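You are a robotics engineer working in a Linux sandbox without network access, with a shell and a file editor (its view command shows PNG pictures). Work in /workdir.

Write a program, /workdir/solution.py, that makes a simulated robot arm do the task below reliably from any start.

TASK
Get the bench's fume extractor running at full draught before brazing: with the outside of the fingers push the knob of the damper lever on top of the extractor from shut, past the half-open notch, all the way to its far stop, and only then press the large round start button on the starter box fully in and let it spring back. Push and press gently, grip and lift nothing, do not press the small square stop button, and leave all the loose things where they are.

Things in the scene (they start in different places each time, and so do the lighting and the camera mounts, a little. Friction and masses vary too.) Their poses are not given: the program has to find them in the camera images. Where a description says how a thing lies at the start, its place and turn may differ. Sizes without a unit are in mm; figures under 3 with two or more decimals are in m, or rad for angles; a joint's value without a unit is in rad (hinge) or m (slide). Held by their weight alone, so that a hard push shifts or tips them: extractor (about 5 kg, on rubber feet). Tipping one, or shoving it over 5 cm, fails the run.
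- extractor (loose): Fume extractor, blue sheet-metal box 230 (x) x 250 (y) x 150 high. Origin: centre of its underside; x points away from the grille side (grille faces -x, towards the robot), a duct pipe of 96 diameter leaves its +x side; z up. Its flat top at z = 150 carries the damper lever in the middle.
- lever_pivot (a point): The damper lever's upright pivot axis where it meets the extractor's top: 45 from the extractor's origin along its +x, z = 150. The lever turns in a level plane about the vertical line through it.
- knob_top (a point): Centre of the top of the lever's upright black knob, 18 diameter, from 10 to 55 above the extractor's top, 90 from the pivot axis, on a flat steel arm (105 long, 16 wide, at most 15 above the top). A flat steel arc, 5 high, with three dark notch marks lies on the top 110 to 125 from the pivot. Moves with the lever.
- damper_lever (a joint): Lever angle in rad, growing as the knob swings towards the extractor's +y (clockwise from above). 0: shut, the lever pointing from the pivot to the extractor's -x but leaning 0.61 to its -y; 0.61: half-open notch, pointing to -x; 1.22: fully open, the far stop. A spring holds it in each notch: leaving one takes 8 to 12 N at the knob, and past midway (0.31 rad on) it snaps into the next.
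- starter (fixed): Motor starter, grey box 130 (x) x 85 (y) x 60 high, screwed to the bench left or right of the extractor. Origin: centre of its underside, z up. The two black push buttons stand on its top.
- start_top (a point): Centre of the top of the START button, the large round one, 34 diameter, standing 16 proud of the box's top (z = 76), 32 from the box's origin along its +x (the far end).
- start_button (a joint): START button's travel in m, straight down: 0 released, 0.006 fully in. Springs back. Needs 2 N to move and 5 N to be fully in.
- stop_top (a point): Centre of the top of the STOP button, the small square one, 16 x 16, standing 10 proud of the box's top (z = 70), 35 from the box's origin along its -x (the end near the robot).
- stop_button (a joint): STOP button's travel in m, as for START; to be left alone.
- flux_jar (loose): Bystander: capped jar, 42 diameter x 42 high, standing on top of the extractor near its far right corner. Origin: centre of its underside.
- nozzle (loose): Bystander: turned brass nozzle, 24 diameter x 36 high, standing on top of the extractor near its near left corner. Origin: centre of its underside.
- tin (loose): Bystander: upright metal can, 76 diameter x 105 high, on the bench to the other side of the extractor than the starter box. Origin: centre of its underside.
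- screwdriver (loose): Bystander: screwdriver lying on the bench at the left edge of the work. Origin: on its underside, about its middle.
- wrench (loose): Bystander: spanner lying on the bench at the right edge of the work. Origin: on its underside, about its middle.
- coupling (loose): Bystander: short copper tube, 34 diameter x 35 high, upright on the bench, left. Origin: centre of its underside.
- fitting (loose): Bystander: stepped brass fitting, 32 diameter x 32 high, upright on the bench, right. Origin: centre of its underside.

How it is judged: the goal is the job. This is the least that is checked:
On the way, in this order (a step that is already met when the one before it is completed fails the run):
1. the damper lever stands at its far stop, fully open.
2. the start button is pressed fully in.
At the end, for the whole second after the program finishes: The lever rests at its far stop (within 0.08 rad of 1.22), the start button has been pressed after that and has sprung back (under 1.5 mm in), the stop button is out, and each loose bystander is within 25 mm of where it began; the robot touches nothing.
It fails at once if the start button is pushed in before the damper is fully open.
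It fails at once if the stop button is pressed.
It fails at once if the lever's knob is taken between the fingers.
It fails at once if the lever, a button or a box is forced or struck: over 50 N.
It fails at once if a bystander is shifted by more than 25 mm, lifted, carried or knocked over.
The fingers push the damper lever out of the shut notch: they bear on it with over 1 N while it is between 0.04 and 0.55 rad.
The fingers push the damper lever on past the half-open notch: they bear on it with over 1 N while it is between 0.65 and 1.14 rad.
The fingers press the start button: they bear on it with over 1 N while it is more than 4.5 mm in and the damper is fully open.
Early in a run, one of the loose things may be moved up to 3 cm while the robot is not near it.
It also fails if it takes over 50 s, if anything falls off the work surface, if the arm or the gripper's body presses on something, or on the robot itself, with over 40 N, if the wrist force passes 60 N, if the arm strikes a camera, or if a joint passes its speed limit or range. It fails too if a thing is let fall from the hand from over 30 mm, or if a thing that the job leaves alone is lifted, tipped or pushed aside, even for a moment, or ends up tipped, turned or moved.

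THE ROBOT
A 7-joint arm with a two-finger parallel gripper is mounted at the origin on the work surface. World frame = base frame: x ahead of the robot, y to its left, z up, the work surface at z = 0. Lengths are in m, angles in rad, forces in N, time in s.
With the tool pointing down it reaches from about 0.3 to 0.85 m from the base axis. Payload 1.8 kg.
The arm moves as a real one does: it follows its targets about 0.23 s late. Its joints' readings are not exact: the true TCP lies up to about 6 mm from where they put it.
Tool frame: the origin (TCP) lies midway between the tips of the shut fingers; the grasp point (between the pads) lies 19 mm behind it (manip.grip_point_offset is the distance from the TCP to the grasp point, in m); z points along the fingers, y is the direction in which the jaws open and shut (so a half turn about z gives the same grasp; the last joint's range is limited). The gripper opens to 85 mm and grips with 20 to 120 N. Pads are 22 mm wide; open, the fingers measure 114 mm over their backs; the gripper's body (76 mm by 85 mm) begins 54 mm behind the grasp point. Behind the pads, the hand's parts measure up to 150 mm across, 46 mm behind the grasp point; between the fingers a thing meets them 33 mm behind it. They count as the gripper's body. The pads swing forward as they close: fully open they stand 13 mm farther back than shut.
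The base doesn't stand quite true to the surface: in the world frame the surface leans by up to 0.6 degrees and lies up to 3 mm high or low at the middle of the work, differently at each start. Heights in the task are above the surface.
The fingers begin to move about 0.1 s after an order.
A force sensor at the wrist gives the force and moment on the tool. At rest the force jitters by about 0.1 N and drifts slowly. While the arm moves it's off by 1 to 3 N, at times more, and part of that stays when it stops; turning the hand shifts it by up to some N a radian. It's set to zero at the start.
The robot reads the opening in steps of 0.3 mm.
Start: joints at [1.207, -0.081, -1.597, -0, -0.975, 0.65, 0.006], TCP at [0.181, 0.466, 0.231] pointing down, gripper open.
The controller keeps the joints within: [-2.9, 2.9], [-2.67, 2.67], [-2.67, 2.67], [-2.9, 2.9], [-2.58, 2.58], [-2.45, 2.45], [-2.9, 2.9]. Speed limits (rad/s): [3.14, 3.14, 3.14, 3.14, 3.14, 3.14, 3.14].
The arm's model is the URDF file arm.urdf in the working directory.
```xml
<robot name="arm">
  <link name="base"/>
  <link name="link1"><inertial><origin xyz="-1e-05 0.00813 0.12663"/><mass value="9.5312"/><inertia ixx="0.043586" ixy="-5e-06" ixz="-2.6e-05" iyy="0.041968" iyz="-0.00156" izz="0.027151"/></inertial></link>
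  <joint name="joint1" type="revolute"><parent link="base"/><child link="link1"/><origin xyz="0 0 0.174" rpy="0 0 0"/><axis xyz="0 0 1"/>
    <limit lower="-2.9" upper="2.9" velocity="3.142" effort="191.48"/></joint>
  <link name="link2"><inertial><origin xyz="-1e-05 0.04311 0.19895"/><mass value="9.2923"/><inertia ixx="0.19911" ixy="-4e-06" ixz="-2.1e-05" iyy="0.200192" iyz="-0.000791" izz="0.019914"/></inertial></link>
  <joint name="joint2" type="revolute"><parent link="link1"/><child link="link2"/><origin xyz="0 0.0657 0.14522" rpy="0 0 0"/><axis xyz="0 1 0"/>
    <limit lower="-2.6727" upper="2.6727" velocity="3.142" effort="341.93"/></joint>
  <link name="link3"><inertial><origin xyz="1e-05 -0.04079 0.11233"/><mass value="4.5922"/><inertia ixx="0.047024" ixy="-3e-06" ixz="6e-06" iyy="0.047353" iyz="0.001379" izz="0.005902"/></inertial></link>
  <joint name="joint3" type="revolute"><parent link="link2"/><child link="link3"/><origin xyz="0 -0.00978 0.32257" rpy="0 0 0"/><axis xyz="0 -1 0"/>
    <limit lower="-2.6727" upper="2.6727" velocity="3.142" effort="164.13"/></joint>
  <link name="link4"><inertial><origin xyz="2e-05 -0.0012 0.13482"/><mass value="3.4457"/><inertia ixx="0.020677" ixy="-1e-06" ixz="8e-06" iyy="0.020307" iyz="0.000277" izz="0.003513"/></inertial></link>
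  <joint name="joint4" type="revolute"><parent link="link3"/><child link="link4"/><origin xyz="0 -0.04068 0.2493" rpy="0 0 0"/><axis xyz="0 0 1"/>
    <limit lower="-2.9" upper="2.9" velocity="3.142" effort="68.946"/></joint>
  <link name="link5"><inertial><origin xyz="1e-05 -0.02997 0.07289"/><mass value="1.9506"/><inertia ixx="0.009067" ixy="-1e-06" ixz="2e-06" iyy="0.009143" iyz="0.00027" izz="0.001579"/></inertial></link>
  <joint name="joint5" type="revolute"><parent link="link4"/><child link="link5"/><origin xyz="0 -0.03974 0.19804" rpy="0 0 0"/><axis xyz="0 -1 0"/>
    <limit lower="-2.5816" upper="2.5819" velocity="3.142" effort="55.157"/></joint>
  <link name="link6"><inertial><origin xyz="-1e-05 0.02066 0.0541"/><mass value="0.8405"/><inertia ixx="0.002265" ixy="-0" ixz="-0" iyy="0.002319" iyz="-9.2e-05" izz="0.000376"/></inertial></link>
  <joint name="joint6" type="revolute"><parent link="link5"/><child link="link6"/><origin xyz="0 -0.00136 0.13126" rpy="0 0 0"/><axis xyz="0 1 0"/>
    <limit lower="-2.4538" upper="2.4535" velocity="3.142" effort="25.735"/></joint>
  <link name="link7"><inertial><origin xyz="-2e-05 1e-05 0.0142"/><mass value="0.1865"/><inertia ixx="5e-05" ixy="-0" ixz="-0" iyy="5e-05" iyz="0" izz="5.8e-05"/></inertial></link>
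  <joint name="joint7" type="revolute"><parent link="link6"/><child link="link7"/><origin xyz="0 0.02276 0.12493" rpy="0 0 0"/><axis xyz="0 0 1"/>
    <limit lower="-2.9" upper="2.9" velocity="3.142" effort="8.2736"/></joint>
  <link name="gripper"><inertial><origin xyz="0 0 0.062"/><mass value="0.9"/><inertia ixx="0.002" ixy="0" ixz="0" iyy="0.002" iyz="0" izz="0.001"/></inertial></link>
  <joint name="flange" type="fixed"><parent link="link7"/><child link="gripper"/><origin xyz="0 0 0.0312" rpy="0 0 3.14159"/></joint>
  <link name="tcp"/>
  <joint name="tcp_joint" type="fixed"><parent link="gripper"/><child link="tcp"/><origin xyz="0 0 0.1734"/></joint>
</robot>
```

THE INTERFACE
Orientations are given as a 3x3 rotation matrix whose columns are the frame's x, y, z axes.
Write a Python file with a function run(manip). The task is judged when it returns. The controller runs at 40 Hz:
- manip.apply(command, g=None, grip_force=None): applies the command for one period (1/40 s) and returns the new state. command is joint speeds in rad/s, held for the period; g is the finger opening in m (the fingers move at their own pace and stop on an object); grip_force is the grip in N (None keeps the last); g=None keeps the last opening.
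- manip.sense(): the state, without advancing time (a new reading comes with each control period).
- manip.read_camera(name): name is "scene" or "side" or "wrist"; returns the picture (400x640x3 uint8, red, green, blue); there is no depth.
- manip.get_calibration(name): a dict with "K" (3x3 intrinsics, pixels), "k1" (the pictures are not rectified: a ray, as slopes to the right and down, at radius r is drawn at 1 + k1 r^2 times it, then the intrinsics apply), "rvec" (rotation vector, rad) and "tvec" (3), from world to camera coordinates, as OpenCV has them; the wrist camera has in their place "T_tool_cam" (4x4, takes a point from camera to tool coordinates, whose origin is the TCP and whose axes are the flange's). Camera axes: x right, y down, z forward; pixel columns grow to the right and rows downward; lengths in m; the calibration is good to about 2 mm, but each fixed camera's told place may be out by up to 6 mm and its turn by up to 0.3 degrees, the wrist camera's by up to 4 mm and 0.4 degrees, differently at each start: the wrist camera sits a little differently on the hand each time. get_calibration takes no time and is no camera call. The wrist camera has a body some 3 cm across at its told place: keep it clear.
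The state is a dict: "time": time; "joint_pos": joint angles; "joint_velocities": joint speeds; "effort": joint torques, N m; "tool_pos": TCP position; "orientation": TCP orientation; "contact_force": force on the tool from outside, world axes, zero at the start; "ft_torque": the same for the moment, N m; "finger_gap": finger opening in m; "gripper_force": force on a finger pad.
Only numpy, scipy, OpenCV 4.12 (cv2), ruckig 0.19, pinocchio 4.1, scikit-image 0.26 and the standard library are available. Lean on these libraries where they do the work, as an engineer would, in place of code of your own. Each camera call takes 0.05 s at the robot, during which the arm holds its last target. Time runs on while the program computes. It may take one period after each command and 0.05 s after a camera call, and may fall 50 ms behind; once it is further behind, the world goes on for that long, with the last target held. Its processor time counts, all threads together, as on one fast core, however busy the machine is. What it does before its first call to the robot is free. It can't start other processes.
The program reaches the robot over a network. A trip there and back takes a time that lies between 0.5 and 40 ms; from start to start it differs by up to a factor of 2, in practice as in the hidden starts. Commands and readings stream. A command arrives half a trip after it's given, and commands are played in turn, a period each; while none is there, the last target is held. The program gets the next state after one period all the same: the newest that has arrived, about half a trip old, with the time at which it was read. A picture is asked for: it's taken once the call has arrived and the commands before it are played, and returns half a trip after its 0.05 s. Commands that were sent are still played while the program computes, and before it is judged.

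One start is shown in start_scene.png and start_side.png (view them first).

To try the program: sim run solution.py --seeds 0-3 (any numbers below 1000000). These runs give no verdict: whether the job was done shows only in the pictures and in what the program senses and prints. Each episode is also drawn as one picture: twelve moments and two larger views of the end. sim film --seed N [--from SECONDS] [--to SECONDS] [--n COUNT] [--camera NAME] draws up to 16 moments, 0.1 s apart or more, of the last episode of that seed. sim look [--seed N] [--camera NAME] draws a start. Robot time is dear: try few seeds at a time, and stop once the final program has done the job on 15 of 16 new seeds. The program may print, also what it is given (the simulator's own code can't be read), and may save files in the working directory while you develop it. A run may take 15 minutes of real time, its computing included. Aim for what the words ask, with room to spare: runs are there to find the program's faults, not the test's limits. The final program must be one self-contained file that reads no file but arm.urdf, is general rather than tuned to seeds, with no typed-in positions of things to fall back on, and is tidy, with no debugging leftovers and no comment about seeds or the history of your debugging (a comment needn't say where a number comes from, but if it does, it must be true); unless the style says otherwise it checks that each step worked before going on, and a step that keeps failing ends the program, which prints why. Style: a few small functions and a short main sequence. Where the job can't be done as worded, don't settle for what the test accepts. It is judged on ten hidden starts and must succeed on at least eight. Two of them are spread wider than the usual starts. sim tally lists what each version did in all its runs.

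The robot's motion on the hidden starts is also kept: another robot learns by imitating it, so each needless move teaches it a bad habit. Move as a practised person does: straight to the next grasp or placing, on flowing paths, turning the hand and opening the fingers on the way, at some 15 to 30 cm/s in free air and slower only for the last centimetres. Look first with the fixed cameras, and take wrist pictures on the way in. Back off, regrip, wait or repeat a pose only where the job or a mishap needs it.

View /workdir/start_scene.png

View /workdir/start_side.png

```bash
cd /workdir; ls -la; sim --help; cat arm.urdf | head -5; nproc; python3 -V
```

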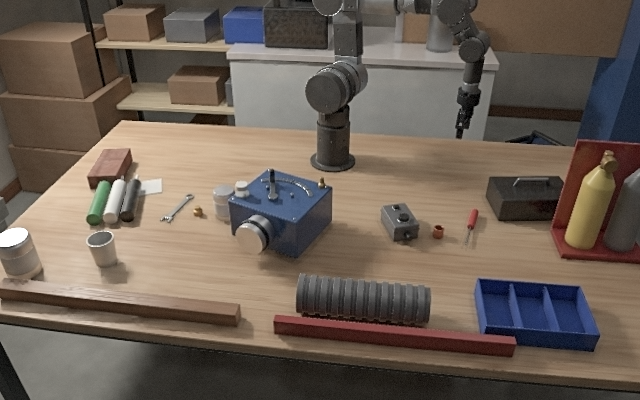

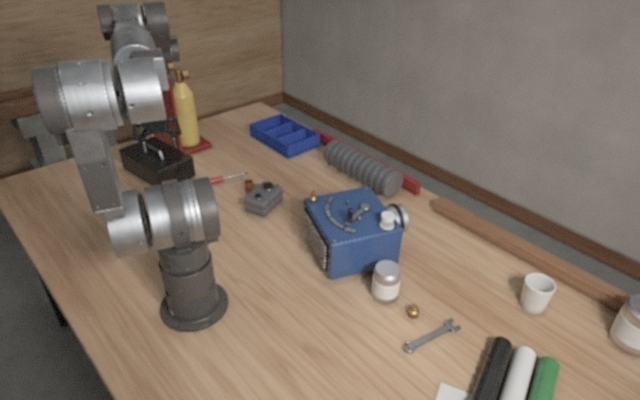

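```text
total 692
drwxr-xr-x  3 agent agent   4096 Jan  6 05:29 .
drwxr-xr-x 23 root  root    4096 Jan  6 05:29 ..
-rw-r--r--  1 agent agent   3495 Jan  1  1970 arm.urdf
drwxr-xr-x  2 agent agent   4096 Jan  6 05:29 pics
-rw-r--r--  1 agent agent 353797 Jan  1  1970 start_scene.png
-rw-r--r--  1 agent agent 333405 Jan  1  1970 start_side.png
usage: sim [-h] {run,look,film,tally} ...

positional arguments:
  {run,look,film,tally}

options:
  -h, --help            show this help message and exit
<robot name="arm">
  <link name="base"/>
  <link name="link1"><inertial><origin xyz="-1e-05 0.00813 0.12663"/><mass value="9.5312"/><inertia ixx="0.043586" ixy="-5e-06" ixz="-2.6e-05" iyy="0.041968" iyz="-0.00156" izz="0.027151"/></inertial></link>
  <joint name="joint1" type="revolute"><parent link="base"/><child link="link1"/><origin xyz="0 0 0.174" rpy="0 0 0"/><axis xyz="0 0 1"/>
    <limit lower="-2.9" upper="2.9" velocity="3.142" effort="191.48"/></joint>
4
Python 3.13.15
```

```bash
cd /workdir; for c in run look film tally; do sim $c --help; done; ls pics; sim look --seed 1; sim look --seed 1 --camera wrist; ls pics
```

```text
usage: sim run [-h] [--seeds SEEDS] [--film] program

positional arguments:
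  program

options:
  -h, --help     show this help message and exit
  --seeds SEEDS
  --film
usage: sim look [-h] [--seed SEED] [--camera CAMERA]

options:
  -h, --help       show this help message and exit
  --seed SEED
  --camera CAMERA
usage: sim film [-h] [--seed SEED] [--from START] [--to STOP] [--n N]
                [--camera CAMERA]

options:
  -h, --help       show this help message and exit
  --seed SEED
  --from START
  --to STOP
  --n N
  --camera CAMERA
usage: sim tally [-h] [program]

positional arguments:
  program

options:
  -h, --help  show this help message and exit
picture: /workdir/pics/look_1.png
picture: /workdir/pics/look_2.png
look_1.png
look_2.png
```

View /workdir/pics/look_1.png

View /workdir/pics/look_2.png

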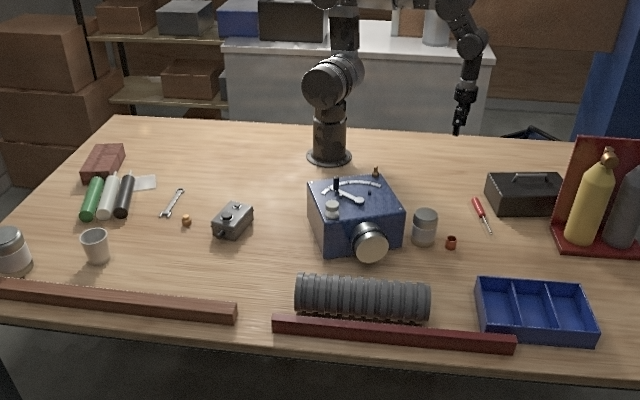

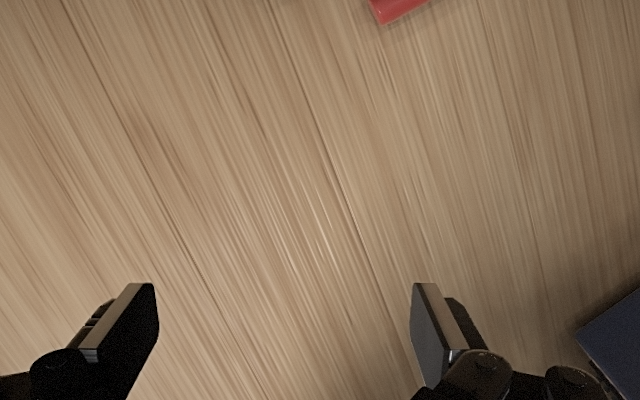

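```bash
cd /workdir; mkdir -p dev data; cat > dev/cap.py <<'E'
import pickle,time,numpy as np
def run(manip):
    d={'s':manip.sense()}
    for n in('scene','side','wrist'):
        d[n]=manip.read_camera(n); d['c_'+n]=manip.get_calibration(n)
    print(d['s'],d['c_scene'],d['c_side'],d['c_wrist'],manip.grip_point_offset)
    pickle.dump(d,open('data/cap_%d.pkl'%(time.time()*1000),'wb'))
E
time sim run dev/cap.py --seeds 0-7 | head -120; ls data pics
```

```text
seed 0: ran (1.45 s)
  peaks (forces smoothed over 0.04 s; joint_speed as a share of its limit): {'wrist_N': 0.85, 'joint_speed': 0.01}
  printed:
    {'time': 0.0, 'joint_pos': array([ 1.20716119e+00, -7.57193583e-02, -1.60902869e+00,  1.29431495e-03,
           -9.77221586e-01,  6.50305274e-01,  6.22044095e-03]), 'joint_velocities': array([-0.0019302 ,  0.01952543, -0.03286708,  0.0049011 , -0.01161104,
            0.00892568,  0.00030774]), 'effort': array([-2.60377712e-02, -3.39863674e+01,  3.69279613e+01, -1.71140461e+00,
            2.14259307e+00,  6.47850674e-02,  4.13747292e-03]), 'tool_pos': array([0.17797385, 0.46054204, 0.22215936]), 'orientation': array([[ 0.36134644,  0.93239687, -0.00805175],
           [ 0.93223291, -0.36143423, -0.01752451],
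           [-0.01924998, -0.00117369, -0.99981401]]), 'contact_force': array([0., 0., 0.]), 'ft_torque': array([-0.0026153 , -0.00169168, -0.00393383]), 'gripper_force': 0.0, 'finger_gap': 0.085536} {'K': array([[511.03393844,   0.        , 315.57495552],
           [  0.        , 511.03393844, 193.88455543],
           [  0.        ,   0.        ,   1.        ]]), 'k1': -0.06761356657991631, 'rvec': array([ 1.52164009,  1.77170085, -0.92393317]), 'tvec': array([ 0.06773541, -0.15077324,  2.07461926])} {'K': array([[476.25990904,   0.        , 325.33864311],
           [  0.        , 476.25990904, 200.98569545],
           [  0.        ,   0.        ,   1.        ]]), 'k1': 0.035583918170596446, 'rvec': array([ 2.05031752, -0.80209128,  0.4280675 ]), 'tvec': array([-0.37241261,  0.29330748,  1.33503458])} {'K': array([[443.3585992 ,   0.        , 315.53199378],
           [  0.        , 443.3585992 , 195.07535956],
           [  0.        ,   0.        ,   1.        ]]), 'k1': -0.07297127708994233, 'T_tool_cam': array([[ 3.47690502e-04, -9.50757333e-01, -3.09936080e-01,
             8.01515119e-02],
           [ 9.99999812e-01,  4.86970834e-04, -3.72014302e-04,
             8.57424426e-03],
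           [ 5.04625156e-04, -3.09935892e-01,  9.50757324e-01,
            -1.42000357e-01],
           [ 0.00000000e+00,  0.00000000e+00,  0.00000000e+00,
             1.00000000e+00]])} 0.0187
seed 1: ran (1.45 s)
  peaks (forces smoothed over 0.04 s; joint_speed as a share of its limit): {'wrist_N': 0.81, 'joint_speed': 0.01}
  printed:
    {'time': 0.0, 'joint_pos': array([ 1.20724429e+00, -7.57802250e-02, -1.60905863e+00,  1.30193216e-03,
           -9.77259536e-01,  6.50407564e-01,  6.19504026e-03]), 'joint_velocities': array([-0.00203032,  0.01991394, -0.03148339,  0.00612803, -0.01118253,
            0.00702595,  0.00036313]), 'effort': array([-2.95606638e-01, -3.35468266e+01,  3.69714742e+01, -1.73668670e+00,
            2.19298882e+00,  3.69988032e-02,  4.07549586e-03]), 'tool_pos': array([0.17791225, 0.46050488, 0.22217172]), 'orientation': array([[ 0.36124396,  0.93243619, -0.00809626],
           [ 0.93227036, -0.36133274, -0.01762463],
           [-0.01935929, -0.00118111, -0.99981189]]), 'contact_force': array([0., 0., 0.]), 'ft_torque': array([ 0.00388194, -0.00888171,  0.00262774]), 'gripper_force': 0.0, 'finger_gap': 0.085536} {'K': array([[511.03393844,   0.        , 315.57495552],
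           [  0.        , 511.03393844, 193.88455543],
           [  0.        ,   0.        ,   1.        ]]), 'k1': -0.06761356657991631, 'rvec': array([ 1.52593655,  1.73591415, -0.93620026]), 'tvec': array([ 0.05592121, -0.15169349,  2.05794125])} {'K': array([[476.25990904,   0.        , 325.33864311],
           [  0.        , 476.25990904, 200.98569545],
           [  0.        ,   0.        ,   1.        ]]), 'k1': 0.035583918170596446, 'rvec': array([ 2.05064949, -0.84615494,  0.40101565]), 'tvec': array([-0.35220231,  0.31212685,  1.33881158])} {'K': array([[443.3585992 ,   0.        , 315.53199378],
           [  0.        , 443.3585992 , 195.07535956],
           [  0.        ,   0.        ,   1.        ]]), 'k1': -0.07297127708994233, 'T_tool_cam': array([[ 3.47690502e-04, -9.50757333e-01, -3.09936080e-01,
             8.01517100e-02],
           [ 9.99999812e-01,  4.86970834e-04, -3.72014302e-04,
             8.57203687e-03],
           [ 5.04625156e-04, -3.09935892e-01,  9.50757324e-01,
            -1.41999910e-01],
           [ 0.00000000e+00,  0.00000000e+00,  0.00000000e+00,
             1.00000000e+00]])} 0.0187
seed 2: ran (1.45 s)
  peaks (forces smoothed over 0.04 s; joint_speed as a share of its limit): {'wrist_N': 0.12, 'joint_speed': 0.0}
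  printed:
    {'time': 0.0, 'joint_pos': array([ 1.20715440e+00, -7.55155973e-02, -1.59725702e+00,  1.29630778e-03,
           -9.77360097e-01,  6.50415871e-01,  6.20372397e-03]), 'joint_velocities': array([ 0.0013751 ,  0.00030983,  0.00073327, -0.0002432 ,  0.00056988,
            0.00130407, -0.0001816 ]), 'effort': array([ 4.10756152e-02, -3.43847076e+01,  4.68615587e+01, -1.70310472e+00,
            2.23237686e+00,  4.16680965e-02, -7.64054332e-04]), 'tool_pos': array([0.17967549, 0.46500641, 0.2281756 ]), 'orientation': array([[ 0.3613915 ,  0.93240547, -0.00402823],
           [ 0.93238043, -0.3614118 , -0.00694615],
           [-0.00793248, -0.00124556, -0.99996776]]), 'contact_force': array([0., 0., 0.]), 'ft_torque': array([ 0.00097765,  0.00510049, -0.00277792]), 'gripper_force': 0.0, 'finger_gap': 0.085536} {'K': array([[511.03393844,   0.        , 315.57495552],
           [  0.        , 511.03393844, 193.88455543],
           [  0.        ,   0.        ,   1.        ]]), 'k1': -0.06761356657991631, 'rvec': array([ 1.5396756 ,  1.76405177, -0.94991266]), 'tvec': array([ 0.08731298, -0.16717177,  2.07991494])} {'K': array([[476.25990904,   0.        , 325.33864311],
           [  0.        , 476.25990904, 200.98569545],
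           [  0.        ,   0.        ,   1.        ]]), 'k1': 0.035583918170596446, 'rvec': array([ 2.05905445, -0.83074814,  0.43714402]), 'tvec': array([-0.38002631,  0.30561703,  1.34438023])} {'K': array([[443.3585992 ,   0.        , 315.53199378],
           [  0.        , 443.3585992 , 195.07535956],
           [  0.        ,   0.        ,   1.        ]]), 'k1': -0.07297127708994233, 'T_tool_cam': array([[ 3.47690502e-04, -9.50757333e-01, -3.09936080e-01,
             8.01514368e-02],
           [ 9.99999812e-01,  4.86970834e-04, -3.72014302e-04,
             8.56560720e-03],
           [ 5.04625156e-04, -3.09935892e-01,  9.50757324e-01,
            -1.41997583e-01],
           [ 0.00000000e+00,  0.00000000e+00,  0.00000000e+00,
             1.00000000e+00]])} 0.0187
seed 3: ran (1.45 s)
  peaks (forces smoothed over 0.04 s; joint_speed as a share of its limit): {'wrist_N': 0.1, 'joint_speed': 0.0}
  printed:
    {'time': 0.0, 'joint_pos': array([ 1.20706678e+00, -7.55256188e-02, -1.59727044e+00,  1.25701323e-03,
           -9.77400884e-01,  6.50407042e-01,  6.20769644e-03]), 'joint_velocities': array([ 9.02203724e-04,  7.93200384e-04,  1.17097610e-03, -9.19319450e-05,
           -4.59463894e-04,  7.77114699e-04, -3.41105798e-05]), 'effort': array([ 3.37001742e-01, -3.43417074e+01,  4.68683606e+01, -1.65494470e+00,
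            2.20915501e+00,  4.12629637e-02,  5.03065842e-03]), 'tool_pos': array([0.17972538, 0.46496634, 0.22817115]), 'orientation': array([[ 0.36147884,  0.93237171, -0.00400475],
           [ 0.93234627, -0.36149902, -0.0069928 ],
           [-0.00796761, -0.00120606, -0.99996753]]), 'contact_force': array([0., 0., 0.]), 'ft_torque': array([-0.0025836 , -0.00359167, -0.0054923 ]), 'gripper_force': 0.0, 'finger_gap': 0.085536} {'K': array([[511.03393844,   0.        , 315.57495552],
           [  0.        , 511.03393844, 193.88455543],
           [  0.        ,   0.        ,   1.        ]]), 'k1': -0.06761356657991631, 'rvec': array([ 1.54170574,  1.77198041, -0.9333252 ]), 'tvec': array([ 0.08797753, -0.17561165,  2.07578655])} {'K': array([[476.25990904,   0.        , 325.33864311],
           [  0.        , 476.25990904, 200.98569545],
           [  0.        ,   0.        ,   1.        ]]), 'k1': 0.035583918170596446, 'rvec': array([ 2.0444321 , -0.81246735,  0.45455068]), 'tvec': array([-0.36252334,  0.29058933,  1.32072227])} {'K': array([[443.3585992 ,   0.        , 315.53199378],
           [  0.        , 443.3585992 , 195.07535956],
           [  0.        ,   0.        ,   1.        ]]), 'k1': -0.07297127708994233, 'T_tool_cam': array([[ 3.47690502e-04, -9.50757333e-01, -3.09936080e-01,
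             8.01521433e-02],
           [ 9.99999812e-01,  4.86970834e-04, -3.72014302e-04,
             8.57151728e-03],
           [ 5.04625156e-04, -3.09935892e-01,  9.50757324e-01,
            -1.42000295e-01],
           [ 0.00000000e+00,  0.00000000e+00,  0.00000000e+00,
             1.00000000e+00]])} 0.0187
seed 4: ran (1.46 s)
  peaks (forces smoothed over 0.04 s; joint_speed as a share of its limit): {'wrist_N': 0.8, 'joint_speed': 0.01}
  printed:
    {'time': 0.0, 'joint_pos': array([ 1.20722511e+00, -7.57797166e-02, -1.60905318e+00,  1.31150908e-03,
           -9.77320943e-01,  6.50401520e-01,  6.17988009e-03]), 'joint_velocities': array([-1.15831048e-03,  1.96601507e-02, -3.28193583e-02,  5.02007785e-03,
           -1.02881762e-02,  7.26048779e-03, -4.24225303e-06]), 'effort': array([-2.10531832e-01, -3.35457886e+01,  3.69635334e+01, -1.72583947e+00,
            2.15998476e+00,  4.05707712e-02, -1.77718868e-03]), 'tool_pos': array([0.17790916, 0.46048192, 0.22216972]), 'orientation': array([[ 0.36124679,  0.93243486, -0.00812345],
           [ 0.93226821, -0.36133615, -0.01766819],
           [-0.01940973, -0.00119066, -0.9998109 ]]), 'contact_force': array([0., 0., 0.]), 'ft_torque': array([ 0.01020148, -0.00732713,  0.01095523]), 'gripper_force': 0.0, 'finger_gap': 0.085536} {'K': array([[511.03393844,   0.        , 315.57495552],
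           [  0.        , 511.03393844, 193.88455543],
           [  0.        ,   0.        ,   1.        ]]), 'k1': -0.06761356657991631, 'rvec': array([ 1.52801851,  1.73952046, -0.96108163]), 'tvec': array([ 0.05343385, -0.12510616,  2.08640753])} {'K': array([[476.25990904,   0.        , 325.33864311],
           [  0.        , 476.25990904, 200.98569545],
           [  0.        ,   0.        ,   1.        ]]), 'k1': 0.035583918170596446, 'rvec': array([ 2.08173382, -0.7907335 ,  0.39865116]), 'tvec': array([-0.36273191,  0.29123969,  1.36841876])} {'K': array([[443.3585992 ,   0.        , 315.53199378],
           [  0.        , 443.3585992 , 195.07535956],
           [  0.        ,   0.        ,   1.        ]]), 'k1': -0.07297127708994233, 'T_tool_cam': array([[ 3.47690502e-04, -9.50757333e-01, -3.09936080e-01,
             8.01515402e-02],
           [ 9.99999812e-01,  4.86970834e-04, -3.72014302e-04,
             8.57332438e-03],
           [ 5.04625156e-04, -3.09935892e-01,  9.50757324e-01,
            -1.42000101e-01],
           [ 0.00000000e+00,  0.00000000e+00,  0.00000000e+00,
             1.00000000e+00]])} 0.0187
seed 5: ran (1.46 s)
  peaks (forces smoothed over 0.04 s; joint_speed as a share of its limit): {'wrist_N': 0.84, 'joint_speed': 0.01}
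  printed:
    {'time': 0.0, 'joint_pos': array([ 1.20718127e+00, -7.56974096e-02, -1.60904151e+00,  1.27721655e-03,
           -9.77199219e-01,  6.50292380e-01,  6.17609189e-03]), 'joint_velocities': array([-0.00142477,  0.01924253, -0.03221926,  0.00439076, -0.0101602 ,
            0.00653507, -0.00092123]), 'effort': array([-2.78057718e-02, -3.41325834e+01,  3.69153815e+01, -1.72393603e+00,
            2.12590662e+00,  7.41638840e-02,  5.95136997e-03]), 'tool_pos': array([0.17797391, 0.46054901, 0.2221437 ]), 'orientation': array([[ 0.36128732,  0.93241992, -0.00803527],
           [ 0.93225583, -0.36137481, -0.01753028],
           [-0.01924933, -0.00115746, -0.99981404]]), 'contact_force': array([0., 0., 0.]), 'ft_torque': array([-0.00086214,  0.00230768,  0.00369924]), 'gripper_force': 0.0, 'finger_gap': 0.085536} {'K': array([[511.03393844,   0.        , 315.57495552],
           [  0.        , 511.03393844, 193.88455543],
data:
cap_1799213417481.pkl
cap_1799213418089.pkl
cap_1799213418236.pkl
cap_1799213418248.pkl
cap_1799213420693.pkl
cap_1799213421268.pkl
cap_1799213421273.pkl
cap_1799213421485.pkl

pics:
look_1.png
look_2.png

real	0m6.850s
user	0m0.024s
sys	0m0.006s
```

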